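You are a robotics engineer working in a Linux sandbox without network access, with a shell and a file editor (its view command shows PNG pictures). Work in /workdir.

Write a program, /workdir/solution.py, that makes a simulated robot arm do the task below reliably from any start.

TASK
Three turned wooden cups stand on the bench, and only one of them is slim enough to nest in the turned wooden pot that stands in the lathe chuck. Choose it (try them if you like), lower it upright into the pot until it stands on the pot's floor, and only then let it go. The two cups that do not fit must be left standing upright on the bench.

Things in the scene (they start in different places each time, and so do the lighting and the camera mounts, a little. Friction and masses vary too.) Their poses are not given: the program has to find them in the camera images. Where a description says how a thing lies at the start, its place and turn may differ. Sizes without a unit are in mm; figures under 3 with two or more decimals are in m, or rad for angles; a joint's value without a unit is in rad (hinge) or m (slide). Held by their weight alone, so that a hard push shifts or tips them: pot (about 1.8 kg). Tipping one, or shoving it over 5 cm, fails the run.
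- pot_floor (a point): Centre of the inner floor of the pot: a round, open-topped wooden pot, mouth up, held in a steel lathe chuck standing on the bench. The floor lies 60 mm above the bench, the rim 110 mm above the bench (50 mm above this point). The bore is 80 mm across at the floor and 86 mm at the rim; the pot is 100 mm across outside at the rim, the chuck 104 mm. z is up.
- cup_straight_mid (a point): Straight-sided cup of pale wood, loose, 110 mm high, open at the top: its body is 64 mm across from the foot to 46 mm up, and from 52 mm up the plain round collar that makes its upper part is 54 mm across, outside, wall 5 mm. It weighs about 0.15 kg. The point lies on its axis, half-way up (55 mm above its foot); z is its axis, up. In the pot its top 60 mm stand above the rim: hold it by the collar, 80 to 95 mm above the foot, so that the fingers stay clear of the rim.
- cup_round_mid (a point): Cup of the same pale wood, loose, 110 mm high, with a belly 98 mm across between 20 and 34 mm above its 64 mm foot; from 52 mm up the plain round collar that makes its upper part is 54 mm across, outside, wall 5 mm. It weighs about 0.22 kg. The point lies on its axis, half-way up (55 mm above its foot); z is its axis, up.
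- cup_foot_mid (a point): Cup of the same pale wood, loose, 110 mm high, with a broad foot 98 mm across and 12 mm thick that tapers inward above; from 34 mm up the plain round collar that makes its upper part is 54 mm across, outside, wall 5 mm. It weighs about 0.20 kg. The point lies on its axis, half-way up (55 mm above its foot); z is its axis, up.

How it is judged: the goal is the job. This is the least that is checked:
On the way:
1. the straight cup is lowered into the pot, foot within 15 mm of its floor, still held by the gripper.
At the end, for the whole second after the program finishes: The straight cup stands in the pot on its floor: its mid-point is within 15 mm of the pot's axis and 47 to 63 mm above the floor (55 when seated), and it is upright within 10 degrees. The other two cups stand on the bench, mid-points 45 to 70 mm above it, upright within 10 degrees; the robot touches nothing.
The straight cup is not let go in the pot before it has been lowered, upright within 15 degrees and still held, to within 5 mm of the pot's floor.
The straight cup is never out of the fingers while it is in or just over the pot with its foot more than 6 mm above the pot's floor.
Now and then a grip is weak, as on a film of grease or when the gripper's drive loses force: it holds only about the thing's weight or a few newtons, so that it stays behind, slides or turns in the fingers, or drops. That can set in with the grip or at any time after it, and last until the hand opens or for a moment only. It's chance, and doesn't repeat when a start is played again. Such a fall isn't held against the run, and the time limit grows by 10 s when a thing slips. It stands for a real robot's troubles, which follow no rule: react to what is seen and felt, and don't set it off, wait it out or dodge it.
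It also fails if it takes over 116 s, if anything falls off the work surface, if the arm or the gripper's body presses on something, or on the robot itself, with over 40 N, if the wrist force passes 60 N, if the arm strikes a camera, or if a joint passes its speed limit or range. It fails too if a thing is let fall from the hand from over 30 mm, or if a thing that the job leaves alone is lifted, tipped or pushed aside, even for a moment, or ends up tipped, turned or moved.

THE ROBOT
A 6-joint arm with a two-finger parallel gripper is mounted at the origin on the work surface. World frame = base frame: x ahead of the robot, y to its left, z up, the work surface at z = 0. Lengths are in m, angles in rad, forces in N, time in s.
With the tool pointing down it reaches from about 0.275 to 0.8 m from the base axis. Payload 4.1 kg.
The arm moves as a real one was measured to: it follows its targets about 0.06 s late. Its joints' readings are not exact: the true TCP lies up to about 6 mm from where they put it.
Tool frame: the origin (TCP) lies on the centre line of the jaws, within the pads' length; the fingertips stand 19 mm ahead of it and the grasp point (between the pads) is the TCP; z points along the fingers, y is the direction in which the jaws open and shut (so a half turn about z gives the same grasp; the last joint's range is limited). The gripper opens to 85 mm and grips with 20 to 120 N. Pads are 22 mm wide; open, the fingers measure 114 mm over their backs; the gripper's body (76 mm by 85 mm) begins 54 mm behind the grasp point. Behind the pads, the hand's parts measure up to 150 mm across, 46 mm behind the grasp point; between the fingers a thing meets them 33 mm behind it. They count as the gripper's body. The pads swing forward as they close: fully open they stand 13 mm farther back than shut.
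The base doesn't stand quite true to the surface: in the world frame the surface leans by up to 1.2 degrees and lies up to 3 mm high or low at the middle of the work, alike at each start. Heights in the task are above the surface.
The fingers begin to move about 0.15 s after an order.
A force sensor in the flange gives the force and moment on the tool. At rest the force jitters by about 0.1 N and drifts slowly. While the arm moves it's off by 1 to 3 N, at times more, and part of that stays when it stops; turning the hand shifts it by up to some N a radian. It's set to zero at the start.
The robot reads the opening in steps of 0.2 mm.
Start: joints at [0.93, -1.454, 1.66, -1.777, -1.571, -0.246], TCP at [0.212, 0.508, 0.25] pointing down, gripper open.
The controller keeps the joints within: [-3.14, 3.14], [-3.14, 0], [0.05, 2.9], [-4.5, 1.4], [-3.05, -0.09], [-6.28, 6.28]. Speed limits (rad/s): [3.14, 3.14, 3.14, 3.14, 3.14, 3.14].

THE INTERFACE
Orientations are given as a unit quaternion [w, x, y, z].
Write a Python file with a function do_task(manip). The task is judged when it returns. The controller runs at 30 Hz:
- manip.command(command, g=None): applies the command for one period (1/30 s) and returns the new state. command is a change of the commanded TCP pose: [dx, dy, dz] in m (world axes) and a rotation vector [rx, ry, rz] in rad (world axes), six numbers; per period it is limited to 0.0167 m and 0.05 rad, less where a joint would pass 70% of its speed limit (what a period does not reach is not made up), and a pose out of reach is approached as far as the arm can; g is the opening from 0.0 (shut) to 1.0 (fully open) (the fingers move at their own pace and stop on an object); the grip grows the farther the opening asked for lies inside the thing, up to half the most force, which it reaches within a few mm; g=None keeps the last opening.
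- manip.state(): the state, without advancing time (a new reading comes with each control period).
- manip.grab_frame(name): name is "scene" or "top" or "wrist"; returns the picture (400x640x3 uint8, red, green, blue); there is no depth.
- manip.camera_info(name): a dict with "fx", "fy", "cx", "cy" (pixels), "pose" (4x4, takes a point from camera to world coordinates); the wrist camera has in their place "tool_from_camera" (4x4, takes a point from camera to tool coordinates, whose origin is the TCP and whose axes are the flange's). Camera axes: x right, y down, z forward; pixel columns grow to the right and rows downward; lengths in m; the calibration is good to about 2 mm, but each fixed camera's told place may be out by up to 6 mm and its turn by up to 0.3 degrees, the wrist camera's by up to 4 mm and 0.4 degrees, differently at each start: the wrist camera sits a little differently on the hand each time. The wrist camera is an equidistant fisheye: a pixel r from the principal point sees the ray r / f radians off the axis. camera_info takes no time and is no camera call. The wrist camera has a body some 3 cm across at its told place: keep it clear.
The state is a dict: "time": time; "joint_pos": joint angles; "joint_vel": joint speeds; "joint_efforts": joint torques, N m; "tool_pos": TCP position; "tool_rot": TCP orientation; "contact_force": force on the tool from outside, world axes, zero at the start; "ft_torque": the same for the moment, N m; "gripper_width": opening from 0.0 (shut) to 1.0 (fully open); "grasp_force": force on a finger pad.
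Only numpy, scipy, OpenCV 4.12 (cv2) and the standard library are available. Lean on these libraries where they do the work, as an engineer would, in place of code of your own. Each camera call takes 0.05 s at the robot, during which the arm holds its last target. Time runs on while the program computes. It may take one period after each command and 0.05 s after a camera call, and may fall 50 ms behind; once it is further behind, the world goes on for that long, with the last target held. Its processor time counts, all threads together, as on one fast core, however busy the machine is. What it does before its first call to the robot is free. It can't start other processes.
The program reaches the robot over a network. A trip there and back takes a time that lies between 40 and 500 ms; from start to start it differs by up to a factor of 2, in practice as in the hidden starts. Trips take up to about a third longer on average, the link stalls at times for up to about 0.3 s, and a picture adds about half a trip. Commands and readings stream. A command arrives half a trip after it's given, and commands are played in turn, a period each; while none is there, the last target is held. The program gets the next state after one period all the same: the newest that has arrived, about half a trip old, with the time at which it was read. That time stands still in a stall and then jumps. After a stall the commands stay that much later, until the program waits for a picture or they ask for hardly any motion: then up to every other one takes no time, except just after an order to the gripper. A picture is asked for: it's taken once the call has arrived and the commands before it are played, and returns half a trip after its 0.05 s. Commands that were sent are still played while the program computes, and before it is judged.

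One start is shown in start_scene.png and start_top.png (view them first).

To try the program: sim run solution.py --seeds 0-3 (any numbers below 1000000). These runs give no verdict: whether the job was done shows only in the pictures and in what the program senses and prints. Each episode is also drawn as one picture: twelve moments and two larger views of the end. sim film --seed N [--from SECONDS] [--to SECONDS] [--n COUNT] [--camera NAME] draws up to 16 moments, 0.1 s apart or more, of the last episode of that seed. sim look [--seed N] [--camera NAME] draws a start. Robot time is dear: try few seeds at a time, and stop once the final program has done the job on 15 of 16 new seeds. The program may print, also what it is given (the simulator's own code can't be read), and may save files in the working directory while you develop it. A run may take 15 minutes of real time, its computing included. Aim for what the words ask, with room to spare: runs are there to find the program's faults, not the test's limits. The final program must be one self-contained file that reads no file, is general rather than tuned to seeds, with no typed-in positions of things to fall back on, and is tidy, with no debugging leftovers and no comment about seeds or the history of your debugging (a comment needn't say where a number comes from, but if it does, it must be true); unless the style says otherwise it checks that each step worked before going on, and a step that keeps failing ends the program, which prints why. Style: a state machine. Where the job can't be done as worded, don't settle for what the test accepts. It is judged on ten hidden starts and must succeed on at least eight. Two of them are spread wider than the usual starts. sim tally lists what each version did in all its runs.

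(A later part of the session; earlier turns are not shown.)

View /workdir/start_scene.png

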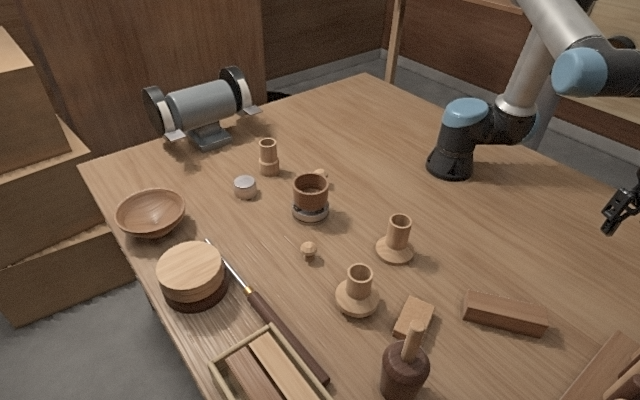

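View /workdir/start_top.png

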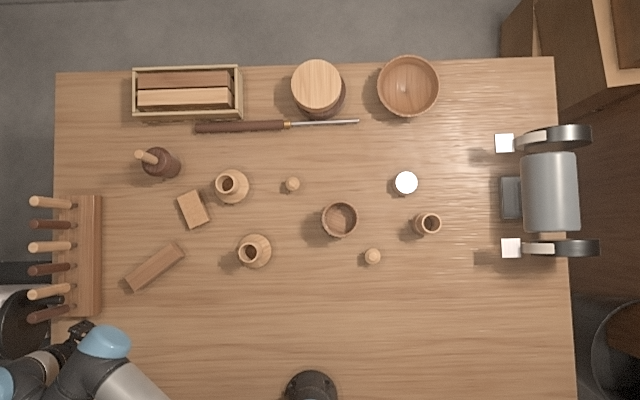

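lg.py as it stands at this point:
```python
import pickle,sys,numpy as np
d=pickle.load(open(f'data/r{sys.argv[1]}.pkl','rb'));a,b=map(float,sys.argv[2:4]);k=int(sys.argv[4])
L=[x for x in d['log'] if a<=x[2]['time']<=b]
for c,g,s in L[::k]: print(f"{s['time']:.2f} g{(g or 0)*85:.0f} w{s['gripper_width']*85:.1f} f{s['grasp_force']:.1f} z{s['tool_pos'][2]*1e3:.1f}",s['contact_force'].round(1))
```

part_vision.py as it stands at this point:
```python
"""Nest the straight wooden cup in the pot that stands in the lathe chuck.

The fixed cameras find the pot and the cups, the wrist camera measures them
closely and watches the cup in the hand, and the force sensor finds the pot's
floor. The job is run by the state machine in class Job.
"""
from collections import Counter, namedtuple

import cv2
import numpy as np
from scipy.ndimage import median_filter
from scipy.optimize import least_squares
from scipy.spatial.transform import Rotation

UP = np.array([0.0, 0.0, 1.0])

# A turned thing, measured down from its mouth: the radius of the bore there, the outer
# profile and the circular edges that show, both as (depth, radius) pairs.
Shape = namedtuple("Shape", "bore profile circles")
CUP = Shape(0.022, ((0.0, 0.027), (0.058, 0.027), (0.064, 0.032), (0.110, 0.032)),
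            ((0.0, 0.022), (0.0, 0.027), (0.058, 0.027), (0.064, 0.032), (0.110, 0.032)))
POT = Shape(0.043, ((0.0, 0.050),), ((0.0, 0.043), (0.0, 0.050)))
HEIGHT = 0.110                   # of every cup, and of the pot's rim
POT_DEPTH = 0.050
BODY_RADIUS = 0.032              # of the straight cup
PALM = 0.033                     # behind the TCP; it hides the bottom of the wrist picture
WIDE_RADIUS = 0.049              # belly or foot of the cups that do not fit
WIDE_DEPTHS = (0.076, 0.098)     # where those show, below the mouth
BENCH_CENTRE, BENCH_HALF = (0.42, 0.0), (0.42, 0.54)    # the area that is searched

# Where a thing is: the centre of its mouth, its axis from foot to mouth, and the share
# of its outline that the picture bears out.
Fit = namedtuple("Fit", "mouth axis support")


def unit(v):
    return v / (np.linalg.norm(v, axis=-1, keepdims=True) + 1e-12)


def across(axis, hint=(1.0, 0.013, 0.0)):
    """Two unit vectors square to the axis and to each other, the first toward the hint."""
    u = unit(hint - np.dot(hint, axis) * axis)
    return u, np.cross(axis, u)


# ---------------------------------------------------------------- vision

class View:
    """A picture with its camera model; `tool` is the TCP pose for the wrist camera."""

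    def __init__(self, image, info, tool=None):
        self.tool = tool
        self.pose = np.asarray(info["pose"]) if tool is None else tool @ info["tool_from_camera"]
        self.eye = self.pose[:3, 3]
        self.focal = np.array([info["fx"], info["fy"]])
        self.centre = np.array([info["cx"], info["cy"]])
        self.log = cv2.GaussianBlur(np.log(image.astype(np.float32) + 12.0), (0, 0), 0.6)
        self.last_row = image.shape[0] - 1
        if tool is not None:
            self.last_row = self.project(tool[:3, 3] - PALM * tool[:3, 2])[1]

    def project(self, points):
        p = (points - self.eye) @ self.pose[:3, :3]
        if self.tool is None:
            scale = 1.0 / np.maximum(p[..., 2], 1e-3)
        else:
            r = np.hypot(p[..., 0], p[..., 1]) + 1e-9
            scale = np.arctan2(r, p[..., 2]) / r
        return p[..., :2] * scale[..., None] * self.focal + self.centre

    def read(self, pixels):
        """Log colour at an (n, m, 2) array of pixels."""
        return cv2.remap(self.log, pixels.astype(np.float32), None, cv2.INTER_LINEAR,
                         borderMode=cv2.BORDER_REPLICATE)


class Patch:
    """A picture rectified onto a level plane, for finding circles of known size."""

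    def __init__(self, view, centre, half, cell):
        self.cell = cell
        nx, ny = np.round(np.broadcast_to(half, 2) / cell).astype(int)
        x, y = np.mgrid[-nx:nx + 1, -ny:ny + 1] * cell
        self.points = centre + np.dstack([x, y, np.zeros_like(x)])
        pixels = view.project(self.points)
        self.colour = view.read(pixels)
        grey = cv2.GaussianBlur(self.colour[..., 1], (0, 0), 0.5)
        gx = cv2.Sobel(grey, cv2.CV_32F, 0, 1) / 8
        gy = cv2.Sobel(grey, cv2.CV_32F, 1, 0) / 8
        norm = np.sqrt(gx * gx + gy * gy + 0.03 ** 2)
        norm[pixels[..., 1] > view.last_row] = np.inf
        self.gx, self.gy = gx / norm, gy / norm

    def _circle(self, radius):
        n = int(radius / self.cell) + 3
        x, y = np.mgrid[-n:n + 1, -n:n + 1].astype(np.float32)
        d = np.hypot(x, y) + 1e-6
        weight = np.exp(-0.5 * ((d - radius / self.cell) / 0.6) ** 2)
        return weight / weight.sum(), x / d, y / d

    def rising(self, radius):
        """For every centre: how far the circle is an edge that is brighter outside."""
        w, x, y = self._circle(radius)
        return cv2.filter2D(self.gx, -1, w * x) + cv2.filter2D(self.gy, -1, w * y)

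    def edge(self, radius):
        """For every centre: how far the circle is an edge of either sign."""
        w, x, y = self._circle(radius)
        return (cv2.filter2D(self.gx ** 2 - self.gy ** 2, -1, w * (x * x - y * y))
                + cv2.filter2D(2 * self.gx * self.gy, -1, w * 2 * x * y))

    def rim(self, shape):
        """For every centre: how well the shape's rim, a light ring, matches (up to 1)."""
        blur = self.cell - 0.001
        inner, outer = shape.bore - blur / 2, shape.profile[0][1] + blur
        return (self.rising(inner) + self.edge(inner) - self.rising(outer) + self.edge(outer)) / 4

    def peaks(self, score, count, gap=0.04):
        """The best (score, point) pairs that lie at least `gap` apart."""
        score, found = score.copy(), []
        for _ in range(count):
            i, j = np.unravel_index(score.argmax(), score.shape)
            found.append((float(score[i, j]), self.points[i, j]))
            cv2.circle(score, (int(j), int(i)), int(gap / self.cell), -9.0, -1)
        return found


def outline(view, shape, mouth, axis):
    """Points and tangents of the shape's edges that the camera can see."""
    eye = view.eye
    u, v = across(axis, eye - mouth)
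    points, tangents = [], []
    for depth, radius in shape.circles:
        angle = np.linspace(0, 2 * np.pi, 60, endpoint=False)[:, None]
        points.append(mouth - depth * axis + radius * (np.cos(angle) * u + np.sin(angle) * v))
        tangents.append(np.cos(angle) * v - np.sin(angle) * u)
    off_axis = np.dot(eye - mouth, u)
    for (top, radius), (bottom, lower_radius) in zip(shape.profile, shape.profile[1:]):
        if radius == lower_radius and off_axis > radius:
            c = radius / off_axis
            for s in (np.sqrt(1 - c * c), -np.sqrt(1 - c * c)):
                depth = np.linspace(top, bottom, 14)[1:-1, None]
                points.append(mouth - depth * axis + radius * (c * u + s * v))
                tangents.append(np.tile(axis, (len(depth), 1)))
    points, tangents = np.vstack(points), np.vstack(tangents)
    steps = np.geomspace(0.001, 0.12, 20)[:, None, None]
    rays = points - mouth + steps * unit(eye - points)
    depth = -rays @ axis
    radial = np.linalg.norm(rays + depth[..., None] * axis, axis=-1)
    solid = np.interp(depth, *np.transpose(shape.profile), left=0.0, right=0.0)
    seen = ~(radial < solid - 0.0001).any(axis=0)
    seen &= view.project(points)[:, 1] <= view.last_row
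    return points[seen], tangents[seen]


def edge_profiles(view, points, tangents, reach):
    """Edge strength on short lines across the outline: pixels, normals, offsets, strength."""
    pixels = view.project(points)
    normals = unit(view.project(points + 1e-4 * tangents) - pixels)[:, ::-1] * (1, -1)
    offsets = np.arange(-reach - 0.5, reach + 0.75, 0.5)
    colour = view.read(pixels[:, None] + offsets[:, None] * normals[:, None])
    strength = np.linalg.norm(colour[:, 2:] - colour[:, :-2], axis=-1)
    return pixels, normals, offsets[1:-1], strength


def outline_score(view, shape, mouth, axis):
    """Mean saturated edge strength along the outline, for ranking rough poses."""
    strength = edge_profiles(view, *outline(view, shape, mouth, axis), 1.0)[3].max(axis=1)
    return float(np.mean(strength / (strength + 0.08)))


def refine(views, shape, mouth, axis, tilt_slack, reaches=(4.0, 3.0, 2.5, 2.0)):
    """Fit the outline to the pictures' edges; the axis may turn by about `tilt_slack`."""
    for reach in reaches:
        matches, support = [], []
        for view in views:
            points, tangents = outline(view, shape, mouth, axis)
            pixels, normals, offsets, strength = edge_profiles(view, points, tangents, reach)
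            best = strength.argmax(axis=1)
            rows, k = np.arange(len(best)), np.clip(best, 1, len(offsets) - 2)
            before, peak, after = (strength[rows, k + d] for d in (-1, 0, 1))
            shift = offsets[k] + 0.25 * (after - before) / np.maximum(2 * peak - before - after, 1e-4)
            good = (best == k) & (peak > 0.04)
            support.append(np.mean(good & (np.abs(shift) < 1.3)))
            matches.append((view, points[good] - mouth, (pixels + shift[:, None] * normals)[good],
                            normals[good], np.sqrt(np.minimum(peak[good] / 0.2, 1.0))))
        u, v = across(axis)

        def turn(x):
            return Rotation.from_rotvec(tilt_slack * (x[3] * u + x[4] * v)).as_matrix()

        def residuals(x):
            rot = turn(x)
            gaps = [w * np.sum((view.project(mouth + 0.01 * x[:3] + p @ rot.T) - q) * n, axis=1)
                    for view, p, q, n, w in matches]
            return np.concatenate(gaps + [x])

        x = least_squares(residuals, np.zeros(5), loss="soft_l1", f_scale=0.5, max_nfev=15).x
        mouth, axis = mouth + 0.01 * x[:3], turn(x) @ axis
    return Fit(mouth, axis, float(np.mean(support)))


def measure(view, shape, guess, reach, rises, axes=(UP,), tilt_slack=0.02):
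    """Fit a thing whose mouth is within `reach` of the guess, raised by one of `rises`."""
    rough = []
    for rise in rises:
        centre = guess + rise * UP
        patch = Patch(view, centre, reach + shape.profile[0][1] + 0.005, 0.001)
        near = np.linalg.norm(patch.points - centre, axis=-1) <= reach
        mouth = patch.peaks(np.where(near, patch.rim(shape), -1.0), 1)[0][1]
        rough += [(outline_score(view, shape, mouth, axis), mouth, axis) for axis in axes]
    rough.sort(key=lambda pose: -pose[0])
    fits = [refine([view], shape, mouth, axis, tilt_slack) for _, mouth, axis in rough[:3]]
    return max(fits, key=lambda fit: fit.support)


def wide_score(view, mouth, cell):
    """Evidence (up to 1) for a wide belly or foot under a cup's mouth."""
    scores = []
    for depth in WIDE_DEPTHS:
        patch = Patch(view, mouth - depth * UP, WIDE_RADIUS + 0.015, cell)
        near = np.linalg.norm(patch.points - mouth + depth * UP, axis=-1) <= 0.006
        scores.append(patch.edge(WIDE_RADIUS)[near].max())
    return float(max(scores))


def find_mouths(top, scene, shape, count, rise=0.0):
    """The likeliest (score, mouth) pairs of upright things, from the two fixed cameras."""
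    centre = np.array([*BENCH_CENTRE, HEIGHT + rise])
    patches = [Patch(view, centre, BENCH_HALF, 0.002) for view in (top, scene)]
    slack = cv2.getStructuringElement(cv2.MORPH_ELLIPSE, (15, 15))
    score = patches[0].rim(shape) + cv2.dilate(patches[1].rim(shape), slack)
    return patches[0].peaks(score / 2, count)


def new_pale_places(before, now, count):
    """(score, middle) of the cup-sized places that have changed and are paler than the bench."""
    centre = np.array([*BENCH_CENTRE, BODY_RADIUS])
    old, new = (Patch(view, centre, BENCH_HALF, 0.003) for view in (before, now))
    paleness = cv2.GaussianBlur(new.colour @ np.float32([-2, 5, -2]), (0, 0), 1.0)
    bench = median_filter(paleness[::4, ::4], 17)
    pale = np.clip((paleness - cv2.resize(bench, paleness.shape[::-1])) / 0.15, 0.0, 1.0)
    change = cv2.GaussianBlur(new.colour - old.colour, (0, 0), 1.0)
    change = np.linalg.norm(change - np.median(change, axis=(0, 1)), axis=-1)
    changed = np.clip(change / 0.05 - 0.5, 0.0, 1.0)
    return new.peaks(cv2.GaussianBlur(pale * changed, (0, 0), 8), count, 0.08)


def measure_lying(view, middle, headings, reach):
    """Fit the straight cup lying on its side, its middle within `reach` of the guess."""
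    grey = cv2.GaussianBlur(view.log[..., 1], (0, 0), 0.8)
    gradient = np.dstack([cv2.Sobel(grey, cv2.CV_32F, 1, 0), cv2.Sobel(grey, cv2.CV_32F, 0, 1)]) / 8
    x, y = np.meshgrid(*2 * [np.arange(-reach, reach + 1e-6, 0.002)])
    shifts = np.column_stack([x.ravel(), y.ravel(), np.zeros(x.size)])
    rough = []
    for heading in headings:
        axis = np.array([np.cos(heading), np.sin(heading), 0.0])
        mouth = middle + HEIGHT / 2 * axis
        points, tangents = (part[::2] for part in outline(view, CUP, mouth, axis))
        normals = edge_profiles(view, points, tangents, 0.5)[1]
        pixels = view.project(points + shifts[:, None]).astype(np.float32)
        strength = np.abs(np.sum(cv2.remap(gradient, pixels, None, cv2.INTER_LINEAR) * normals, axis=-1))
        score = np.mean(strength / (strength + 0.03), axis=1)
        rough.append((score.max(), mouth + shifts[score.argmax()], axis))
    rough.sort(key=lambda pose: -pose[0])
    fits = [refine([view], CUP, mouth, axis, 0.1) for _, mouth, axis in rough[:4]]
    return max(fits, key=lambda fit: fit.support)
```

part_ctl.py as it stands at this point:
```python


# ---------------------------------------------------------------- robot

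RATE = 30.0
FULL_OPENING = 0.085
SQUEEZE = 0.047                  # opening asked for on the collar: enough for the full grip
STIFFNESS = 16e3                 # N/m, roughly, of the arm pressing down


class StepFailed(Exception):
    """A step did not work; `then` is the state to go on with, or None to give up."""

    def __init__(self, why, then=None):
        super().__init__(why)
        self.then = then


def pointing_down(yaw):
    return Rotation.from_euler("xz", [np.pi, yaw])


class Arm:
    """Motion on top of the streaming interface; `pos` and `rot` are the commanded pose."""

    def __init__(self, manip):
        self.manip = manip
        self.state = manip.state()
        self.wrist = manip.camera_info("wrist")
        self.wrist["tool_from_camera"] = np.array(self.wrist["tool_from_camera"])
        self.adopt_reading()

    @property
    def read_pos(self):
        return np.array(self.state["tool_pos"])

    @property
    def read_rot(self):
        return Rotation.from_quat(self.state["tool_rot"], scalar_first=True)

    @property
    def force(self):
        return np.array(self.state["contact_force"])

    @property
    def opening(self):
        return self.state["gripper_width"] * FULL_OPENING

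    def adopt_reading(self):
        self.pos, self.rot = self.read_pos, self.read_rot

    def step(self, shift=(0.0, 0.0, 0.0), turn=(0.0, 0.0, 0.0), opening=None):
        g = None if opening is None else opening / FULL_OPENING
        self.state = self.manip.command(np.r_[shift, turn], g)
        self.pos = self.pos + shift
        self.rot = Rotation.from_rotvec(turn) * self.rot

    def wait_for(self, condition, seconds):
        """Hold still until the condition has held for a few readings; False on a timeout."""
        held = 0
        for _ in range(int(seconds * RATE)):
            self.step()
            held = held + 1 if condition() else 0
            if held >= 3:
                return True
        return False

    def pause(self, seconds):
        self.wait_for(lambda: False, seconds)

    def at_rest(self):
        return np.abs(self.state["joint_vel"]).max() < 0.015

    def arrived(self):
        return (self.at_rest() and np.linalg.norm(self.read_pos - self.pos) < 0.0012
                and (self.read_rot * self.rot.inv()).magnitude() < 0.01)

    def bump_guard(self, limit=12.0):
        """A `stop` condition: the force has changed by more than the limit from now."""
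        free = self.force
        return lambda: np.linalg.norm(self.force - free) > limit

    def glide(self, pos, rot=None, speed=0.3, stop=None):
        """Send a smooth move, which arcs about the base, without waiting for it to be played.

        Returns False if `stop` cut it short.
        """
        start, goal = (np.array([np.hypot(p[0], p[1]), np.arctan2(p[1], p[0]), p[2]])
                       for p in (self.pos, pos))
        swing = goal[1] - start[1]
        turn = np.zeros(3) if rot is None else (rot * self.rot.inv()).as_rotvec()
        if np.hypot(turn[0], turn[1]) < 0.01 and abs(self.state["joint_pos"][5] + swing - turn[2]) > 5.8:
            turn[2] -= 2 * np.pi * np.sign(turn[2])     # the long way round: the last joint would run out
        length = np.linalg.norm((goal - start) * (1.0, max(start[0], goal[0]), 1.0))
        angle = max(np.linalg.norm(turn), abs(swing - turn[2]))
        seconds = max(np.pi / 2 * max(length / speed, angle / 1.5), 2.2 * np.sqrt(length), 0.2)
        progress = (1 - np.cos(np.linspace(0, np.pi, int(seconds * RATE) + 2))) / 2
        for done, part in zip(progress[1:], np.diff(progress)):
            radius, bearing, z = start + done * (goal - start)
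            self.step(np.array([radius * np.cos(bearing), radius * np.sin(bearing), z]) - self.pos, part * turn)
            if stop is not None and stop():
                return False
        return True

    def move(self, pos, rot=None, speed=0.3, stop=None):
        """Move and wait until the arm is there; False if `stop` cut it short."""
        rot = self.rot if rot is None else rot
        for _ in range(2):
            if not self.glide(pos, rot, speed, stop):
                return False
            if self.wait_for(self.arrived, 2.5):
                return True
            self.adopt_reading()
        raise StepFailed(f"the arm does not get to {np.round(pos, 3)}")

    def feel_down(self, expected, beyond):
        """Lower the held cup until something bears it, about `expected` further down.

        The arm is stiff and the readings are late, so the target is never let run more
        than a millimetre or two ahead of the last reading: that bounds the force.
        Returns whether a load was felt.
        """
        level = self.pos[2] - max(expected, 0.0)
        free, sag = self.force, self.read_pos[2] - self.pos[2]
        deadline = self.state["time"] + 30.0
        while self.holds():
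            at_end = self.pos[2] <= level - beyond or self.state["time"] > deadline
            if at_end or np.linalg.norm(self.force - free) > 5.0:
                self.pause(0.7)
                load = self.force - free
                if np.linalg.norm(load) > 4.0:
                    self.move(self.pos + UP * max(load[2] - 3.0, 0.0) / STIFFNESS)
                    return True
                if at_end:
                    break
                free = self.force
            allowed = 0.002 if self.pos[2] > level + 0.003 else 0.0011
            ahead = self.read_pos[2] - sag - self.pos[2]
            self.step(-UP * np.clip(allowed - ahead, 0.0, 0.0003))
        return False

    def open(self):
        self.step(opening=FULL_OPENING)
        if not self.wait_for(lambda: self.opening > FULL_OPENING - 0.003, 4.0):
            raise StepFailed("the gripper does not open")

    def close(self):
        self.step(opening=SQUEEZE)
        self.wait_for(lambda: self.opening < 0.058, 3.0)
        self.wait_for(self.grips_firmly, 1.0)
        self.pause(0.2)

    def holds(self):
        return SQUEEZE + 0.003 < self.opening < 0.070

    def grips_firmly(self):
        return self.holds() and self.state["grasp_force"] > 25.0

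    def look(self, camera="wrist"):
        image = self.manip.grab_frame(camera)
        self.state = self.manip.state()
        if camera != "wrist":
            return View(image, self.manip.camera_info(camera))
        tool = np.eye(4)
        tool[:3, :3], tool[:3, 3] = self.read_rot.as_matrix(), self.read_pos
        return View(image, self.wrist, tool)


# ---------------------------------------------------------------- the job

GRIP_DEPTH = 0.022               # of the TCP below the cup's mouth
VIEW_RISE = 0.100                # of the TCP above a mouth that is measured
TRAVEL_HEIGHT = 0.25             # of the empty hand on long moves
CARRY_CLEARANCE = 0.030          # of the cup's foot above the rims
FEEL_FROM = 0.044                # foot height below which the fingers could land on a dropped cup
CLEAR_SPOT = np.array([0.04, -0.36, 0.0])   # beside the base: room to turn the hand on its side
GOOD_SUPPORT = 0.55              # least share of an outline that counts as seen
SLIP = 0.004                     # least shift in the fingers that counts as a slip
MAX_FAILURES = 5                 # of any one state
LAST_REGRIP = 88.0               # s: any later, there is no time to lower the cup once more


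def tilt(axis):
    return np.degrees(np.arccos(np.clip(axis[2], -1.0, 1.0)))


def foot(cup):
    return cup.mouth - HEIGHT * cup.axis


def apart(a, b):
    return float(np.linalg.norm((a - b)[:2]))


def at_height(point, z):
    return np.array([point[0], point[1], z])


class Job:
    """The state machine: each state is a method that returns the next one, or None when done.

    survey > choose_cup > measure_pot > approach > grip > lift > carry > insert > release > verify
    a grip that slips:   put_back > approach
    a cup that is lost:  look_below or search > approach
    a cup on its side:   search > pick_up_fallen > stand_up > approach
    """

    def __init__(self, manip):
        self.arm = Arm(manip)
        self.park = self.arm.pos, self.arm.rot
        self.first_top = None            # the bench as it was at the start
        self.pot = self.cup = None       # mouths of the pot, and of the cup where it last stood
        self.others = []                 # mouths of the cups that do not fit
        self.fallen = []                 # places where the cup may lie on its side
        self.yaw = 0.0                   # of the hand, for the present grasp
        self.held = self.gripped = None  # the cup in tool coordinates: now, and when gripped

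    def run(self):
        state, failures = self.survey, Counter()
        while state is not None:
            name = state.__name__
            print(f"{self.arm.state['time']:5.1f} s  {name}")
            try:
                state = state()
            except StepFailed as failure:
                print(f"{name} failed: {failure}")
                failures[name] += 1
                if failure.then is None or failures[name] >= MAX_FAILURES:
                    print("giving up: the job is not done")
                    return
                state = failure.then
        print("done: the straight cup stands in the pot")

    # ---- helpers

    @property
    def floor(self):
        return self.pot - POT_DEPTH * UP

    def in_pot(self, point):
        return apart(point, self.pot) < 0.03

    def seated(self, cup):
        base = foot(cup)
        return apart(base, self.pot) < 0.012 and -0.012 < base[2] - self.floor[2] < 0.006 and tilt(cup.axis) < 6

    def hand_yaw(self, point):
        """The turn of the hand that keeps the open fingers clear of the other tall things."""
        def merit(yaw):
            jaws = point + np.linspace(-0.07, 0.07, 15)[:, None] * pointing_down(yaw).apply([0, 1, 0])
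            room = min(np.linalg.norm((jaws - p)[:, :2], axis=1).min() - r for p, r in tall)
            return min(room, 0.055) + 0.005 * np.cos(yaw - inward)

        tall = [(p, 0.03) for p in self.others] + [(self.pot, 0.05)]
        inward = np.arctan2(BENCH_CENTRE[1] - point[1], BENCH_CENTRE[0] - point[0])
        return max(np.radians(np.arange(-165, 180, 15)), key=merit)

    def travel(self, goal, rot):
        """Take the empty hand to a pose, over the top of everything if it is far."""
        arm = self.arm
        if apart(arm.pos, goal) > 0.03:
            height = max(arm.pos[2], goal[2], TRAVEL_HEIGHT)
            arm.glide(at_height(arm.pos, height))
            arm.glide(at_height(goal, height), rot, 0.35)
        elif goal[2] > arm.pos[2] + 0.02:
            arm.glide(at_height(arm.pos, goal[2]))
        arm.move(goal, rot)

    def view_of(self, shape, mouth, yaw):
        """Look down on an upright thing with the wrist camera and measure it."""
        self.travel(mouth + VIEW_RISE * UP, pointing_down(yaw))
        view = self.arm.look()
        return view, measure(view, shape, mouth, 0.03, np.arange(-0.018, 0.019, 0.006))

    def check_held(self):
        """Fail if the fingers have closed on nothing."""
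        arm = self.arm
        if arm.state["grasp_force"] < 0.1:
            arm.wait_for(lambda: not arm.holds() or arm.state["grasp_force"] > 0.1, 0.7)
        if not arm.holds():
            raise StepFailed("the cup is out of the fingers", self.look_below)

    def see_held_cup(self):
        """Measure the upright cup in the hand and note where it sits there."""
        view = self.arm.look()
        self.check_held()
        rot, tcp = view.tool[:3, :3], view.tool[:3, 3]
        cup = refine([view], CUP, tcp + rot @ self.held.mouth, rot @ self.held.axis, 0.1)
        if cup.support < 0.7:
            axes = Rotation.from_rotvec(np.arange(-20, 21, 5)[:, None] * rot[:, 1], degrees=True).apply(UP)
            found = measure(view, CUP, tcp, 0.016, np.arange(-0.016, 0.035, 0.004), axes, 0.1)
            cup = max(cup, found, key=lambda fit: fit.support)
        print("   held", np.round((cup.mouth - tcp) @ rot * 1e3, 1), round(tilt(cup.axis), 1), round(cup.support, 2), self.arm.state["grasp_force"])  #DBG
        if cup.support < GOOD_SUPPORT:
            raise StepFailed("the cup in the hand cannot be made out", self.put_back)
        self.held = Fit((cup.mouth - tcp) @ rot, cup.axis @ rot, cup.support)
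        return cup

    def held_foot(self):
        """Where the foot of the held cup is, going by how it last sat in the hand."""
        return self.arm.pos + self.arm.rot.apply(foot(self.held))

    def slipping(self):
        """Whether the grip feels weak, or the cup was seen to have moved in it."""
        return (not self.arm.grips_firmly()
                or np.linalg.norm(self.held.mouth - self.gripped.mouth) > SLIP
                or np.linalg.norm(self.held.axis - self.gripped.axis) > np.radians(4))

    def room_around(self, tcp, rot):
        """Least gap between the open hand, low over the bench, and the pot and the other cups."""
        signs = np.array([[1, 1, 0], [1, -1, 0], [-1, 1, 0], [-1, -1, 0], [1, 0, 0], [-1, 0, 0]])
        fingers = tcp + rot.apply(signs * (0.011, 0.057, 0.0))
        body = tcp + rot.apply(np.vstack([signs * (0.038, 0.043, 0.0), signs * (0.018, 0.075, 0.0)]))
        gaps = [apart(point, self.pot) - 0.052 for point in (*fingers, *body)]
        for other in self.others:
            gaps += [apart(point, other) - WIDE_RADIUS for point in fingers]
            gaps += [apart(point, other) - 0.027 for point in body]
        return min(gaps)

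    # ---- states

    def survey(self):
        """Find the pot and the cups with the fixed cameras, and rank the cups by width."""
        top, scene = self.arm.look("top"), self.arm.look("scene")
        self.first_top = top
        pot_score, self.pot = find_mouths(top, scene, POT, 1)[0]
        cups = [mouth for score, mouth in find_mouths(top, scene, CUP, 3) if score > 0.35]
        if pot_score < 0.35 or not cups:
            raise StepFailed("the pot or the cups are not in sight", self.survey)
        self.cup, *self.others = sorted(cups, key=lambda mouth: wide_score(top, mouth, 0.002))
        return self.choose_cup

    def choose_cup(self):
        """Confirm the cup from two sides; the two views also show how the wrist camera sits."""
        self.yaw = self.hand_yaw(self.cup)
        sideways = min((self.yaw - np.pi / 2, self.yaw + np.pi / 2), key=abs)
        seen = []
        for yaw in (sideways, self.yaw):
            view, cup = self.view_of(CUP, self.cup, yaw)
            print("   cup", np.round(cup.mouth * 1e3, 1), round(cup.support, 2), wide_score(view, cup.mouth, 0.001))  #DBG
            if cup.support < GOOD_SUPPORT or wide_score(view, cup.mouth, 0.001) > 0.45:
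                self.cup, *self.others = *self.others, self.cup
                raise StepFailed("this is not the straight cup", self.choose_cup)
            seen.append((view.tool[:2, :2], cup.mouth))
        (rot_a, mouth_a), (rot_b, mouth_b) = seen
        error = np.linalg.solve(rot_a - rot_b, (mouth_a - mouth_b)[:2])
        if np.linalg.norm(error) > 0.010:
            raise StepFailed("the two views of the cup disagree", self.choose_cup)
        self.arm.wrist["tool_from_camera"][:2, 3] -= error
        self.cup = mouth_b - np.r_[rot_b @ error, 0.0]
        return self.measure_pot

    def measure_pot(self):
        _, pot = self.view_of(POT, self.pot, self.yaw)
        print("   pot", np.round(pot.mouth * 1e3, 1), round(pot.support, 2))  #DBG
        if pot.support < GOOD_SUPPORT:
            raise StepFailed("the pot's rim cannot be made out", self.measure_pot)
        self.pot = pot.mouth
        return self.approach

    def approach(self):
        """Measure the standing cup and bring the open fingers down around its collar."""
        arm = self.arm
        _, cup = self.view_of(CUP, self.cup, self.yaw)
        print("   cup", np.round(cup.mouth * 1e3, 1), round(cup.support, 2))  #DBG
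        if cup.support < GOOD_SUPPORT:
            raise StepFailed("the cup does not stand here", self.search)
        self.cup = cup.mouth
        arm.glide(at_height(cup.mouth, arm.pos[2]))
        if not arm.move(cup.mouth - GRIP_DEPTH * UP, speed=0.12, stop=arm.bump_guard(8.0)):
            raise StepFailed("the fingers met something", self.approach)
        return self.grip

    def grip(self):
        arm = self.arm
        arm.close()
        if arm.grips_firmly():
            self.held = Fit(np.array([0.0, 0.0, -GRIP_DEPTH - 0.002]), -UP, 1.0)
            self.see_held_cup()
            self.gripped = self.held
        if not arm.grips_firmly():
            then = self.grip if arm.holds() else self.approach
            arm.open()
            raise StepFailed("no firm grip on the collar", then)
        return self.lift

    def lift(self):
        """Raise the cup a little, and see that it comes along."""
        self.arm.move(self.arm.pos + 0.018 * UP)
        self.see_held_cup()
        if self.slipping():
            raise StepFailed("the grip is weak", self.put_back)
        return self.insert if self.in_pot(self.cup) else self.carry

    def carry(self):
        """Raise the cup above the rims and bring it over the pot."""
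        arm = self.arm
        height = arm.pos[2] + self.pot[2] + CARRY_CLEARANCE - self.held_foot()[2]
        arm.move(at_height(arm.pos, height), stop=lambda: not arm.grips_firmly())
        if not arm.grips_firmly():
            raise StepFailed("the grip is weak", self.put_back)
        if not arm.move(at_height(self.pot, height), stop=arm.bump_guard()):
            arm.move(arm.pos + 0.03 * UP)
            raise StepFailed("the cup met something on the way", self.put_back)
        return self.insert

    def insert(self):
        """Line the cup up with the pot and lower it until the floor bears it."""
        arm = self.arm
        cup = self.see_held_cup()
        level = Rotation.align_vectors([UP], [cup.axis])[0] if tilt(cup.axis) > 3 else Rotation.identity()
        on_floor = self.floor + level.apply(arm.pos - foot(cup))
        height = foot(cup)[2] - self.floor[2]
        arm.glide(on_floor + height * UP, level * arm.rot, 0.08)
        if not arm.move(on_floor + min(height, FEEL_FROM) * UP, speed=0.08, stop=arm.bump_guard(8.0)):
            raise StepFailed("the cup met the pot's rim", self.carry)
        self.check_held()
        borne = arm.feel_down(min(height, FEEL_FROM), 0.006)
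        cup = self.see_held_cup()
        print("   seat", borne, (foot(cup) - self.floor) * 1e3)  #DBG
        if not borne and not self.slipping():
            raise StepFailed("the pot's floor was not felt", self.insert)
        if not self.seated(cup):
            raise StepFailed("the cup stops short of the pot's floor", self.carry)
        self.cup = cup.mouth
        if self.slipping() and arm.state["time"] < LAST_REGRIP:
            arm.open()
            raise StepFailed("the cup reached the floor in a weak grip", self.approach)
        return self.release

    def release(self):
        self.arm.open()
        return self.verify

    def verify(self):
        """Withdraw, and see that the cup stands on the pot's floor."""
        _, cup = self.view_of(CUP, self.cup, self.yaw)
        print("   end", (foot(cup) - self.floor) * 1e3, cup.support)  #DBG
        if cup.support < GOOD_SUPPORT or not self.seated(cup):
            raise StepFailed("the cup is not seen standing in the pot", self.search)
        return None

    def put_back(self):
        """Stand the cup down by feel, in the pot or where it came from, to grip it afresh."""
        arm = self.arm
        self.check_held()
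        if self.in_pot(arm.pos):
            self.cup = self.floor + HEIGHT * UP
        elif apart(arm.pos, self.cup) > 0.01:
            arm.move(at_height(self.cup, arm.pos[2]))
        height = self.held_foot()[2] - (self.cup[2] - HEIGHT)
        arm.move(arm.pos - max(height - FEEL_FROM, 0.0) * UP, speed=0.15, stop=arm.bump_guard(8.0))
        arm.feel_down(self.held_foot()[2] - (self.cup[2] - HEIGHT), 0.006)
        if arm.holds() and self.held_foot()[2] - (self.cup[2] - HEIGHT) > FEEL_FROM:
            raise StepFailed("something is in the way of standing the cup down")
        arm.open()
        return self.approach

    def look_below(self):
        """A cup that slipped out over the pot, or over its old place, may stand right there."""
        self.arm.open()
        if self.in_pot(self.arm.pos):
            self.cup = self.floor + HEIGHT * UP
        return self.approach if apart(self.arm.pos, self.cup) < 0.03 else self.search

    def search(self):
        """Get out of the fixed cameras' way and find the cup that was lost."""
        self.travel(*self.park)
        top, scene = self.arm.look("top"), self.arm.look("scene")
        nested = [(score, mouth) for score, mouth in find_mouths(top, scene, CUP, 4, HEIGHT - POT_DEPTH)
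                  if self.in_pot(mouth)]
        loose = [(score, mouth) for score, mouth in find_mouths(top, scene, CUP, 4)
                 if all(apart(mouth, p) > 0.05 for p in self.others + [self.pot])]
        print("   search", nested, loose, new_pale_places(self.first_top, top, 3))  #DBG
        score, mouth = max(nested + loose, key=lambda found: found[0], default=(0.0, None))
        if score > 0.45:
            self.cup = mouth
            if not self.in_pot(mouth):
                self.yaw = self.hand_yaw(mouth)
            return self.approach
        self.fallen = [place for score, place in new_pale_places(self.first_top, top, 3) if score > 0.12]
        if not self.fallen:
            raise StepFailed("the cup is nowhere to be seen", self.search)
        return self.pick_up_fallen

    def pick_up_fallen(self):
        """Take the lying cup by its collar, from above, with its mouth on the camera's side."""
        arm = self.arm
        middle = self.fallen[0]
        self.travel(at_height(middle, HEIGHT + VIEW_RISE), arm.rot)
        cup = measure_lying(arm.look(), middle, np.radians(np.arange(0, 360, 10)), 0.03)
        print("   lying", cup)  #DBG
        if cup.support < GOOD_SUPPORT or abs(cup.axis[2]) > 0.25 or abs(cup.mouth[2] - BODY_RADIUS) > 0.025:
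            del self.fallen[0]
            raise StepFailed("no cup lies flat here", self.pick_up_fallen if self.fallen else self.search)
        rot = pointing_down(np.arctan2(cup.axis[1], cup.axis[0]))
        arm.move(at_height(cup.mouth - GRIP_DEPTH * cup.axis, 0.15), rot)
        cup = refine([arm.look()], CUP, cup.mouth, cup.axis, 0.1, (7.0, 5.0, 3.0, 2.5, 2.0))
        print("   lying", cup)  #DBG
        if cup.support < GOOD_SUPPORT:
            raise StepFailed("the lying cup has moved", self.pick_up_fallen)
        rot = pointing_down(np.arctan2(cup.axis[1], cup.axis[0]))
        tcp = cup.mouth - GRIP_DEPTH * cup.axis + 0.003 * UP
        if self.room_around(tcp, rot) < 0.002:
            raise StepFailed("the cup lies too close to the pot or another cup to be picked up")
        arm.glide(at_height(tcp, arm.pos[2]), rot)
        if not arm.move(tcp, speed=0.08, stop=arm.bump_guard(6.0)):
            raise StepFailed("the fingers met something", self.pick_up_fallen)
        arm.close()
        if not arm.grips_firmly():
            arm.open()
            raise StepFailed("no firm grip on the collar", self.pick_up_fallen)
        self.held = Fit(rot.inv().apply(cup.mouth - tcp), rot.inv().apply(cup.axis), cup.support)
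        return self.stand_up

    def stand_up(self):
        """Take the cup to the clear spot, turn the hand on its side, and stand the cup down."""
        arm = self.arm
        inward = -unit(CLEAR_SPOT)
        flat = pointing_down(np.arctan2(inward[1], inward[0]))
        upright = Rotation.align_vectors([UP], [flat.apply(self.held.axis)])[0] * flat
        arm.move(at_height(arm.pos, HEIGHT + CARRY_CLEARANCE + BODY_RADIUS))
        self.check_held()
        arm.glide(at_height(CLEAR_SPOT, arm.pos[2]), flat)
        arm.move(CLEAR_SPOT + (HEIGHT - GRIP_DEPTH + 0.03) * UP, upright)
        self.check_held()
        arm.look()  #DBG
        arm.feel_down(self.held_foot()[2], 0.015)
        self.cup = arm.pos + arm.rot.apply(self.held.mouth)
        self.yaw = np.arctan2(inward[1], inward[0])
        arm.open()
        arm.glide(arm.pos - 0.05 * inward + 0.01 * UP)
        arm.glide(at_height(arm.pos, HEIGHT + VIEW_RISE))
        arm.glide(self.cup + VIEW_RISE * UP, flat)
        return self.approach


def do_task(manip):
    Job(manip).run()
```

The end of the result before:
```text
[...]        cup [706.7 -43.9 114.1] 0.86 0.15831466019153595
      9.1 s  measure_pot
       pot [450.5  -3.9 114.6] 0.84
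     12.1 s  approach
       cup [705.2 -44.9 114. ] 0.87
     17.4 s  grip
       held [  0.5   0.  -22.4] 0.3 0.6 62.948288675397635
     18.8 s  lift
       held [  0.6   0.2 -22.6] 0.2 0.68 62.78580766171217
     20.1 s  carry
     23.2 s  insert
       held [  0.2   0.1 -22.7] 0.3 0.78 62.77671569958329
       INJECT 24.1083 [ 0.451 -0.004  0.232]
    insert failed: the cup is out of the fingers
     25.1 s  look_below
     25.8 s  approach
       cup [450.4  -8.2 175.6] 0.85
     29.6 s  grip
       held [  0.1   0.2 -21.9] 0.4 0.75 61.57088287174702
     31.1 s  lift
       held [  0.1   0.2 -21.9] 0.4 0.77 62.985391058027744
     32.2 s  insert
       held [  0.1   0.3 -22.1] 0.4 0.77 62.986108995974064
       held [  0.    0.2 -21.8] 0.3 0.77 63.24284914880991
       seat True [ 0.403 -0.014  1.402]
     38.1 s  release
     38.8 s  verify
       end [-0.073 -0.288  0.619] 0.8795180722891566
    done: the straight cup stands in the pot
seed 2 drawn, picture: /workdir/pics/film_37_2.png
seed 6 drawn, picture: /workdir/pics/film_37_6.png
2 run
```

```bash
cd /workdir; python3 lg.py 4521598 72 80 1 | awk '{f=substr($4,2)+0; if (f<60) print}' | head -20
python3 - <<'E'
s=open('part_vision.py').read()
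s=s.replace('''        self.last_row = image.shape[0] - 1
''','''        grey = cv2.GaussianBlur(self.log[..., 1], (0, 0), 0.6)
        self.gradient = np.dstack([cv2.Sobel(grey, cv2.CV_32F, 1, 0), cv2.Sobel(grey, cv2.CV_32F, 0, 1)]) / 8
        self.last_row = image.shape[0] - 1
''')
s=s.replace('''    def read(self, pixels):
        """Log colour at an (n, m, 2) array of pixels."""
        return cv2.remap(self.log, pixels.astype(np.float32), None, cv2.INTER_LINEAR,
                         borderMode=cv2.BORDER_REPLICATE)
''','''    def normals(self, points, tangents):
        """In the picture, the unit normals of edges given in space."""
        return unit(self.project(points + 1e-4 * tangents) - self.project(points))[:, ::-1] * (1, -1)

    def agreement(self, points, normals):
        """How well the picture's edges run along an outline: near 0 on any texture, at most 1."""
        g = sample(self.gradient, self.project(points))
        power = np.sum(g * g, axis=-1)
        return np.mean((2 * np.sum(g * normals, axis=-1) ** 2 - power) / (power + 0.025 ** 2), axis=-1)
''')
s=s.replace('''class View:''','''def sample(image, pixels):
    """The image at an (n, m, 2) array of pixel positions."""
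    return cv2.remap(image, pixels.astype(np.float32), None, cv2.INTER_LINEAR, borderMode=cv2.BORDER_REPLICATE)


class View:''').replace("view.read(pixels)","sample(view.log, pixels)")
a=s.index('def edge_profiles');b=s.index('def measure(')
s=s[:a]+'''def rate(view, shape, mouth, axis):
    """A pose together with the support that the picture gives it."""
    points, tangents = outline(view, shape, mouth, axis)
    if len(points) < 20:
        return Fit(mouth, axis, 0.0)
    return Fit(mouth, axis, float(view.agreement(points[None], view.normals(points, tangents))[0]))


def match_edges(view, points, normals, reach):
    """The strongest edge within `reach` pixels across each point: its pixel, and a weight."""
    pixels = view.project(points)
    offsets = np.arange(-reach - 0.5, reach + 0.75, 0.5)
    colour = sample(view.log, pixels[:, None] + offsets[:, None] * normals[:, None])
    strength = np.linalg.norm(colour[:, 2:] - colour[:, :-2], axis=-1)
    best = strength.argmax(axis=1)
    k = np.clip(best, 1, strength.shape[1] - 2)
    before, peak, after = (strength[np.arange(len(k)), k + d] for d in (-1, 0, 1))
    shift = offsets[k + 1] + 0.25 * (after - before) / np.maximum(2 * peak - before - after, 1e-4)
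    weight = np.sqrt(np.minimum(peak / 0.2, 1.0)) * ((best == k) & (peak > 0.04))
    return pixels + shift[:, None] * normals, weight


def refine(view, shape, mouth, axis, tilt_slack, reaches=(4.0, 3.0, 2.5, 2.0)):
    """Fit the outline to the picture's edges; the axis may turn by about `tilt_slack`."""
    for reach in reaches:
        points, tangents = outline(view, shape, mouth, axis)
        if len(points) < 20:
            break
        normals = view.normals(points, tangents)
        edges, weights = match_edges(view, points, normals, reach)
        u, v = across(axis)

        def turn(x):
            return Rotation.from_rotvec(tilt_slack * (x[3] * u + x[4] * v))

        def residuals(x):
            moved = mouth + 0.01 * x[:3] + turn(x).apply(points - mouth)
            return np.r_[weights * np.sum((view.project(moved) - edges) * normals, axis=1), x]

        x = least_squares(residuals, np.zeros(5), loss="soft_l1", f_scale=0.5, max_nfev=15).x
        mouth, axis = mouth + 0.01 * x[:3], turn(x).apply(axis)
    return rate(view, shape, mouth, axis)


def refine_best(view, shape, rough, tilt_slack):
    """Refine the likeliest of some rough fits and keep the best."""
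    likeliest = sorted(rough, key=support, reverse=True)[:4]
    return max((refine(view, shape, fit.mouth, fit.axis, tilt_slack) for fit in likeliest), key=support)


'''+s[b:]
a=s.index('        rough += [(outline_score');b=s.index('def wide_score')
s=s[:a]+'''        rough.append(max((rate(view, shape, mouth, axis) for axis in axes), key=support))
    return refine_best(view, shape, rough, tilt_slack)


'''+s[b:]
a=s.index('    grey = cv2.GaussianBlur(view.log[..., 1], (0, 0), 0.8)')
s=s[:a]+'''    x, y = np.meshgrid(*2 * [np.arange(-reach, reach + 1e-6, 0.002)])
    shifts = np.column_stack([x.ravel(), y.ravel(), np.zeros(x.size)])
    rough = []
    for heading in headings:
        axis = np.array([np.cos(heading), np.sin(heading), 0.0])
        mouth = middle + HEIGHT / 2 * axis
        points, tangents = (part[::2] for part in outline(view, CUP, mouth, axis))
        score = view.agreement(points + shifts[:, None], view.normals(points, tangents))
        rough.append(Fit(mouth + shifts[score.argmax()], axis, score.max()))
    return refine_best(view, CUP, rough, 0.1)
'''
s=s.replace('''and the share
# of its outline that the picture bears out.
Fit = namedtuple("Fit", "mouth axis support")
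''','''and how well
# the picture bears out its outline.
Fit = namedtuple("Fit", "mouth axis support")
support = attrgetter("support")
''').replace("namedtuple\n\nimport cv2","namedtuple\nfrom operator import attrgetter\n\nimport cv2")
open('part_vision.py','w').write(s)
c=open('part_ctl.py').read().replace("refine([view],","refine(view,").replace("refine([arm.look()],","refine(arm.look(),").replace("key=lambda fit: fit.support","key=support")
open('part_ctl.py','w').write(c)
E
cat > t5.py <<'E'
from part_vision import *
import pickle,time,glob
np.set_printoptions(precision=2,suppress=True,linewidth=200)
for fn in sorted(glob.glob('data/r*.pkl')):
    d=pickle.load(open(fn,'rb')); row=[]
    for p in d['pics']:
        if p[0]!='wrist': continue
        s=p[2];T=np.eye(4);T[:3,:3]=Rotation.from_quat(s['tool_rot'],scalar_first=True).as_matrix();T[:3,3]=s['tool_pos']
        v=View(p[1],d['info']['wrist'],T);t=T[:3,3];R=np.arange(-.018,.019,.006)
        if len(p)>3 and p[3]=='pick_up_fallen':
            t0=time.time();f=measure_lying(v,np.array([.468,.099,.032]),np.radians(np.arange(0,360,10)),.03)
            g=measure_lying(v,np.array([.44,.0,.032]),np.radians(np.arange(0,360,10)),.03);row.append(f'LY{f} false {g.support:.2f} {time.time()-t0:.1f}')
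        elif s['gripper_width']>.9:
            c=measure(v,CUP,t-.1*UP,.03,R);q=measure(v,POT,t-.1*UP,.03,R);row.append(f'c{c.support:.2f}/p{q.support:.2f}')
        else:
            axes = Rotation.from_rotvec(np.arange(-20, 21, 5)[:, None] * T[:3, 1], degrees=True).apply(UP)
            c=measure(v,CUP,t,.016,np.arange(-.016,.035,.004),axes,.1);row.append(f"H{c.support:.2f}@{(c.mouth-t)[2]*1e3:.0f}"+('' if s['grasp_force']>0 else '!'))
    print(fn[5:],*row)
E
python3 t5.py
```

```bash
cd /workdir; sim film --seed 2 --from 44 --to 70 --n 12
```

```text
75.45 g0 w53.5 f48.9 z224.8 [-0.9  1.3 -2. ]
75.47 g0 w54.0 f26.6 z224.8 [-0.2  1.4 -2.6]
75.51 g0 w54.3 f14.4 z224.8 [-0.5  0.5 -1.4]
75.55 g0 w53.2 f51.4 z224.9 [-1.   1.4 -2.5]
r4392346.pkl c0.70/p0.16 c0.74/p0.21 c0.37/p0.70 c0.71/p0.21 H0.60@25 H0.70@25 H0.63@26 H0.74@26 H0.76@26 c0.83/p0.32
r4499778.pkl c0.65/p0.21 c0.69/p0.32 c0.37/p0.70 c0.71/p0.25 H0.44@22 H0.46@23 H0.71@23 c0.84/p0.30 H0.68@22 H0.71@22 H0.70@22 H0.67@22 c0.86/p0.33
r4507729.pkl c0.67/p0.27 c0.81/p0.26 c0.35/p0.63 c0.80/p0.27 H0.68@26 H0.70@26 H0.66@25 H0.72@26 H0.75@26 c0.86/p0.34
r4521598.pkl c0.76/p0.14 c0.81/p0.19 c0.32/p0.59 c0.81/p0.20 H0.70@24 H0.68@24 H0.31@-12! c0.49/p0.29 c0.45/p0.24 LYFit(mouth=array([0.44, 0.15, 0.03]), axis=array([-0.39,  0.92, -0.02]), support=0.5255882591172801) false 0.31 2.4 LYFit(mouth=array([0.44, 0.15, 0.03]), axis=array([-0.39,  0.92,  0.  ]), support=0.648812316756787) false 0.47 1.9 H0.78@17 c0.74/p0.17 H0.60@25 H0.61@25 H0.71@17 H0.75@17 c0.80/p0.31
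r4543361.pkl c0.74/p0.18 c0.79/p0.19 c0.26/p0.67 c0.76/p0.17 H0.71@25 H0.66@25 H0.70@25 H0.69@25 H0.67@25 c0.82/p0.30
r4544544.pkl c0.71/p0.28 c0.76/p0.28 c0.35/p0.64 c0.76/p0.26 H0.74@26 H0.67@24 H0.69@27 H0.76@25 H0.77@26 c0.83/p0.31
r4550537.pkl c0.77/p0.26 c0.71/p0.17 c0.34/p0.66 c0.70/p0.16 H0.71@26 H0.68@26 H0.71@25 H0.73@26 H0.73@25 c0.78/p0.32
r4583098.pkl c0.77/p0.18 c0.78/p0.18 c0.28/p0.67 c0.79/p0.18 H0.69@23 H0.68@23 H0.58@23 H0.73@23 H0.74@24 H0.76@23 c0.88/p0.28
r4658342.pkl c0.78/p0.21 c0.77/p0.16 c0.39/p0.69 c0.75/p0.19 H0.63@27 H0.67@27 H0.73@27 H0.80@27 H0.81@27 c0.86/p0.34
r4691466.pkl c0.68/p0.18 c0.72/p0.17 c0.33/p0.72 c0.73/p0.19 H0.67@26 H0.60@26 H0.66@26 H0.72@26 H0.70@26 c0.80/p0.28
r4711269.pkl c0.69/p0.20 c0.68/p0.21 c0.30/p0.66 c0.67/p0.23 H0.57@25 H0.46@25 H0.63@26 H0.64@27 H0.65@27 c0.83/p0.32
r4812056.pkl c0.77/p0.19 c0.77/p0.17 c0.29/p0.66 c0.78/p0.16 H0.68@24 H0.69@24 H0.64@24 H0.67@24! H0.51@-18! c0.86/p0.29 H0.64@23 H0.70@4 H0.70@4 H0.69@10 c0.85/p0.34 c0.87/p0.31 H0.68@23 H0.73@22 H0.74@23 H0.72@23 c0.84/p0.32
```

```text
picture: /workdir/pics/part_1_2.png
```

View /workdir/pics/part_1_2.png

```bash
cd /workdir; python3 - <<'E'
import pickle,cv2,numpy as np
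a=[p for p in pickle.load(open('data/r4521598.pkl','rb'))['pics'] if p[0]=='wrist']
b=[p for p in pickle.load(open('data/r4499778.pkl','rb'))['pics'] if p[0]=='wrist']
P=[a[7],a[9],a[10],a[11],b[4],b[0]]
cv2.imwrite('z.png',np.vstack([np.hstack([p[1][...,::-1] for p in P[i:i+3]]) for i in (0,3)]))
E
```

View /workdir/z.png

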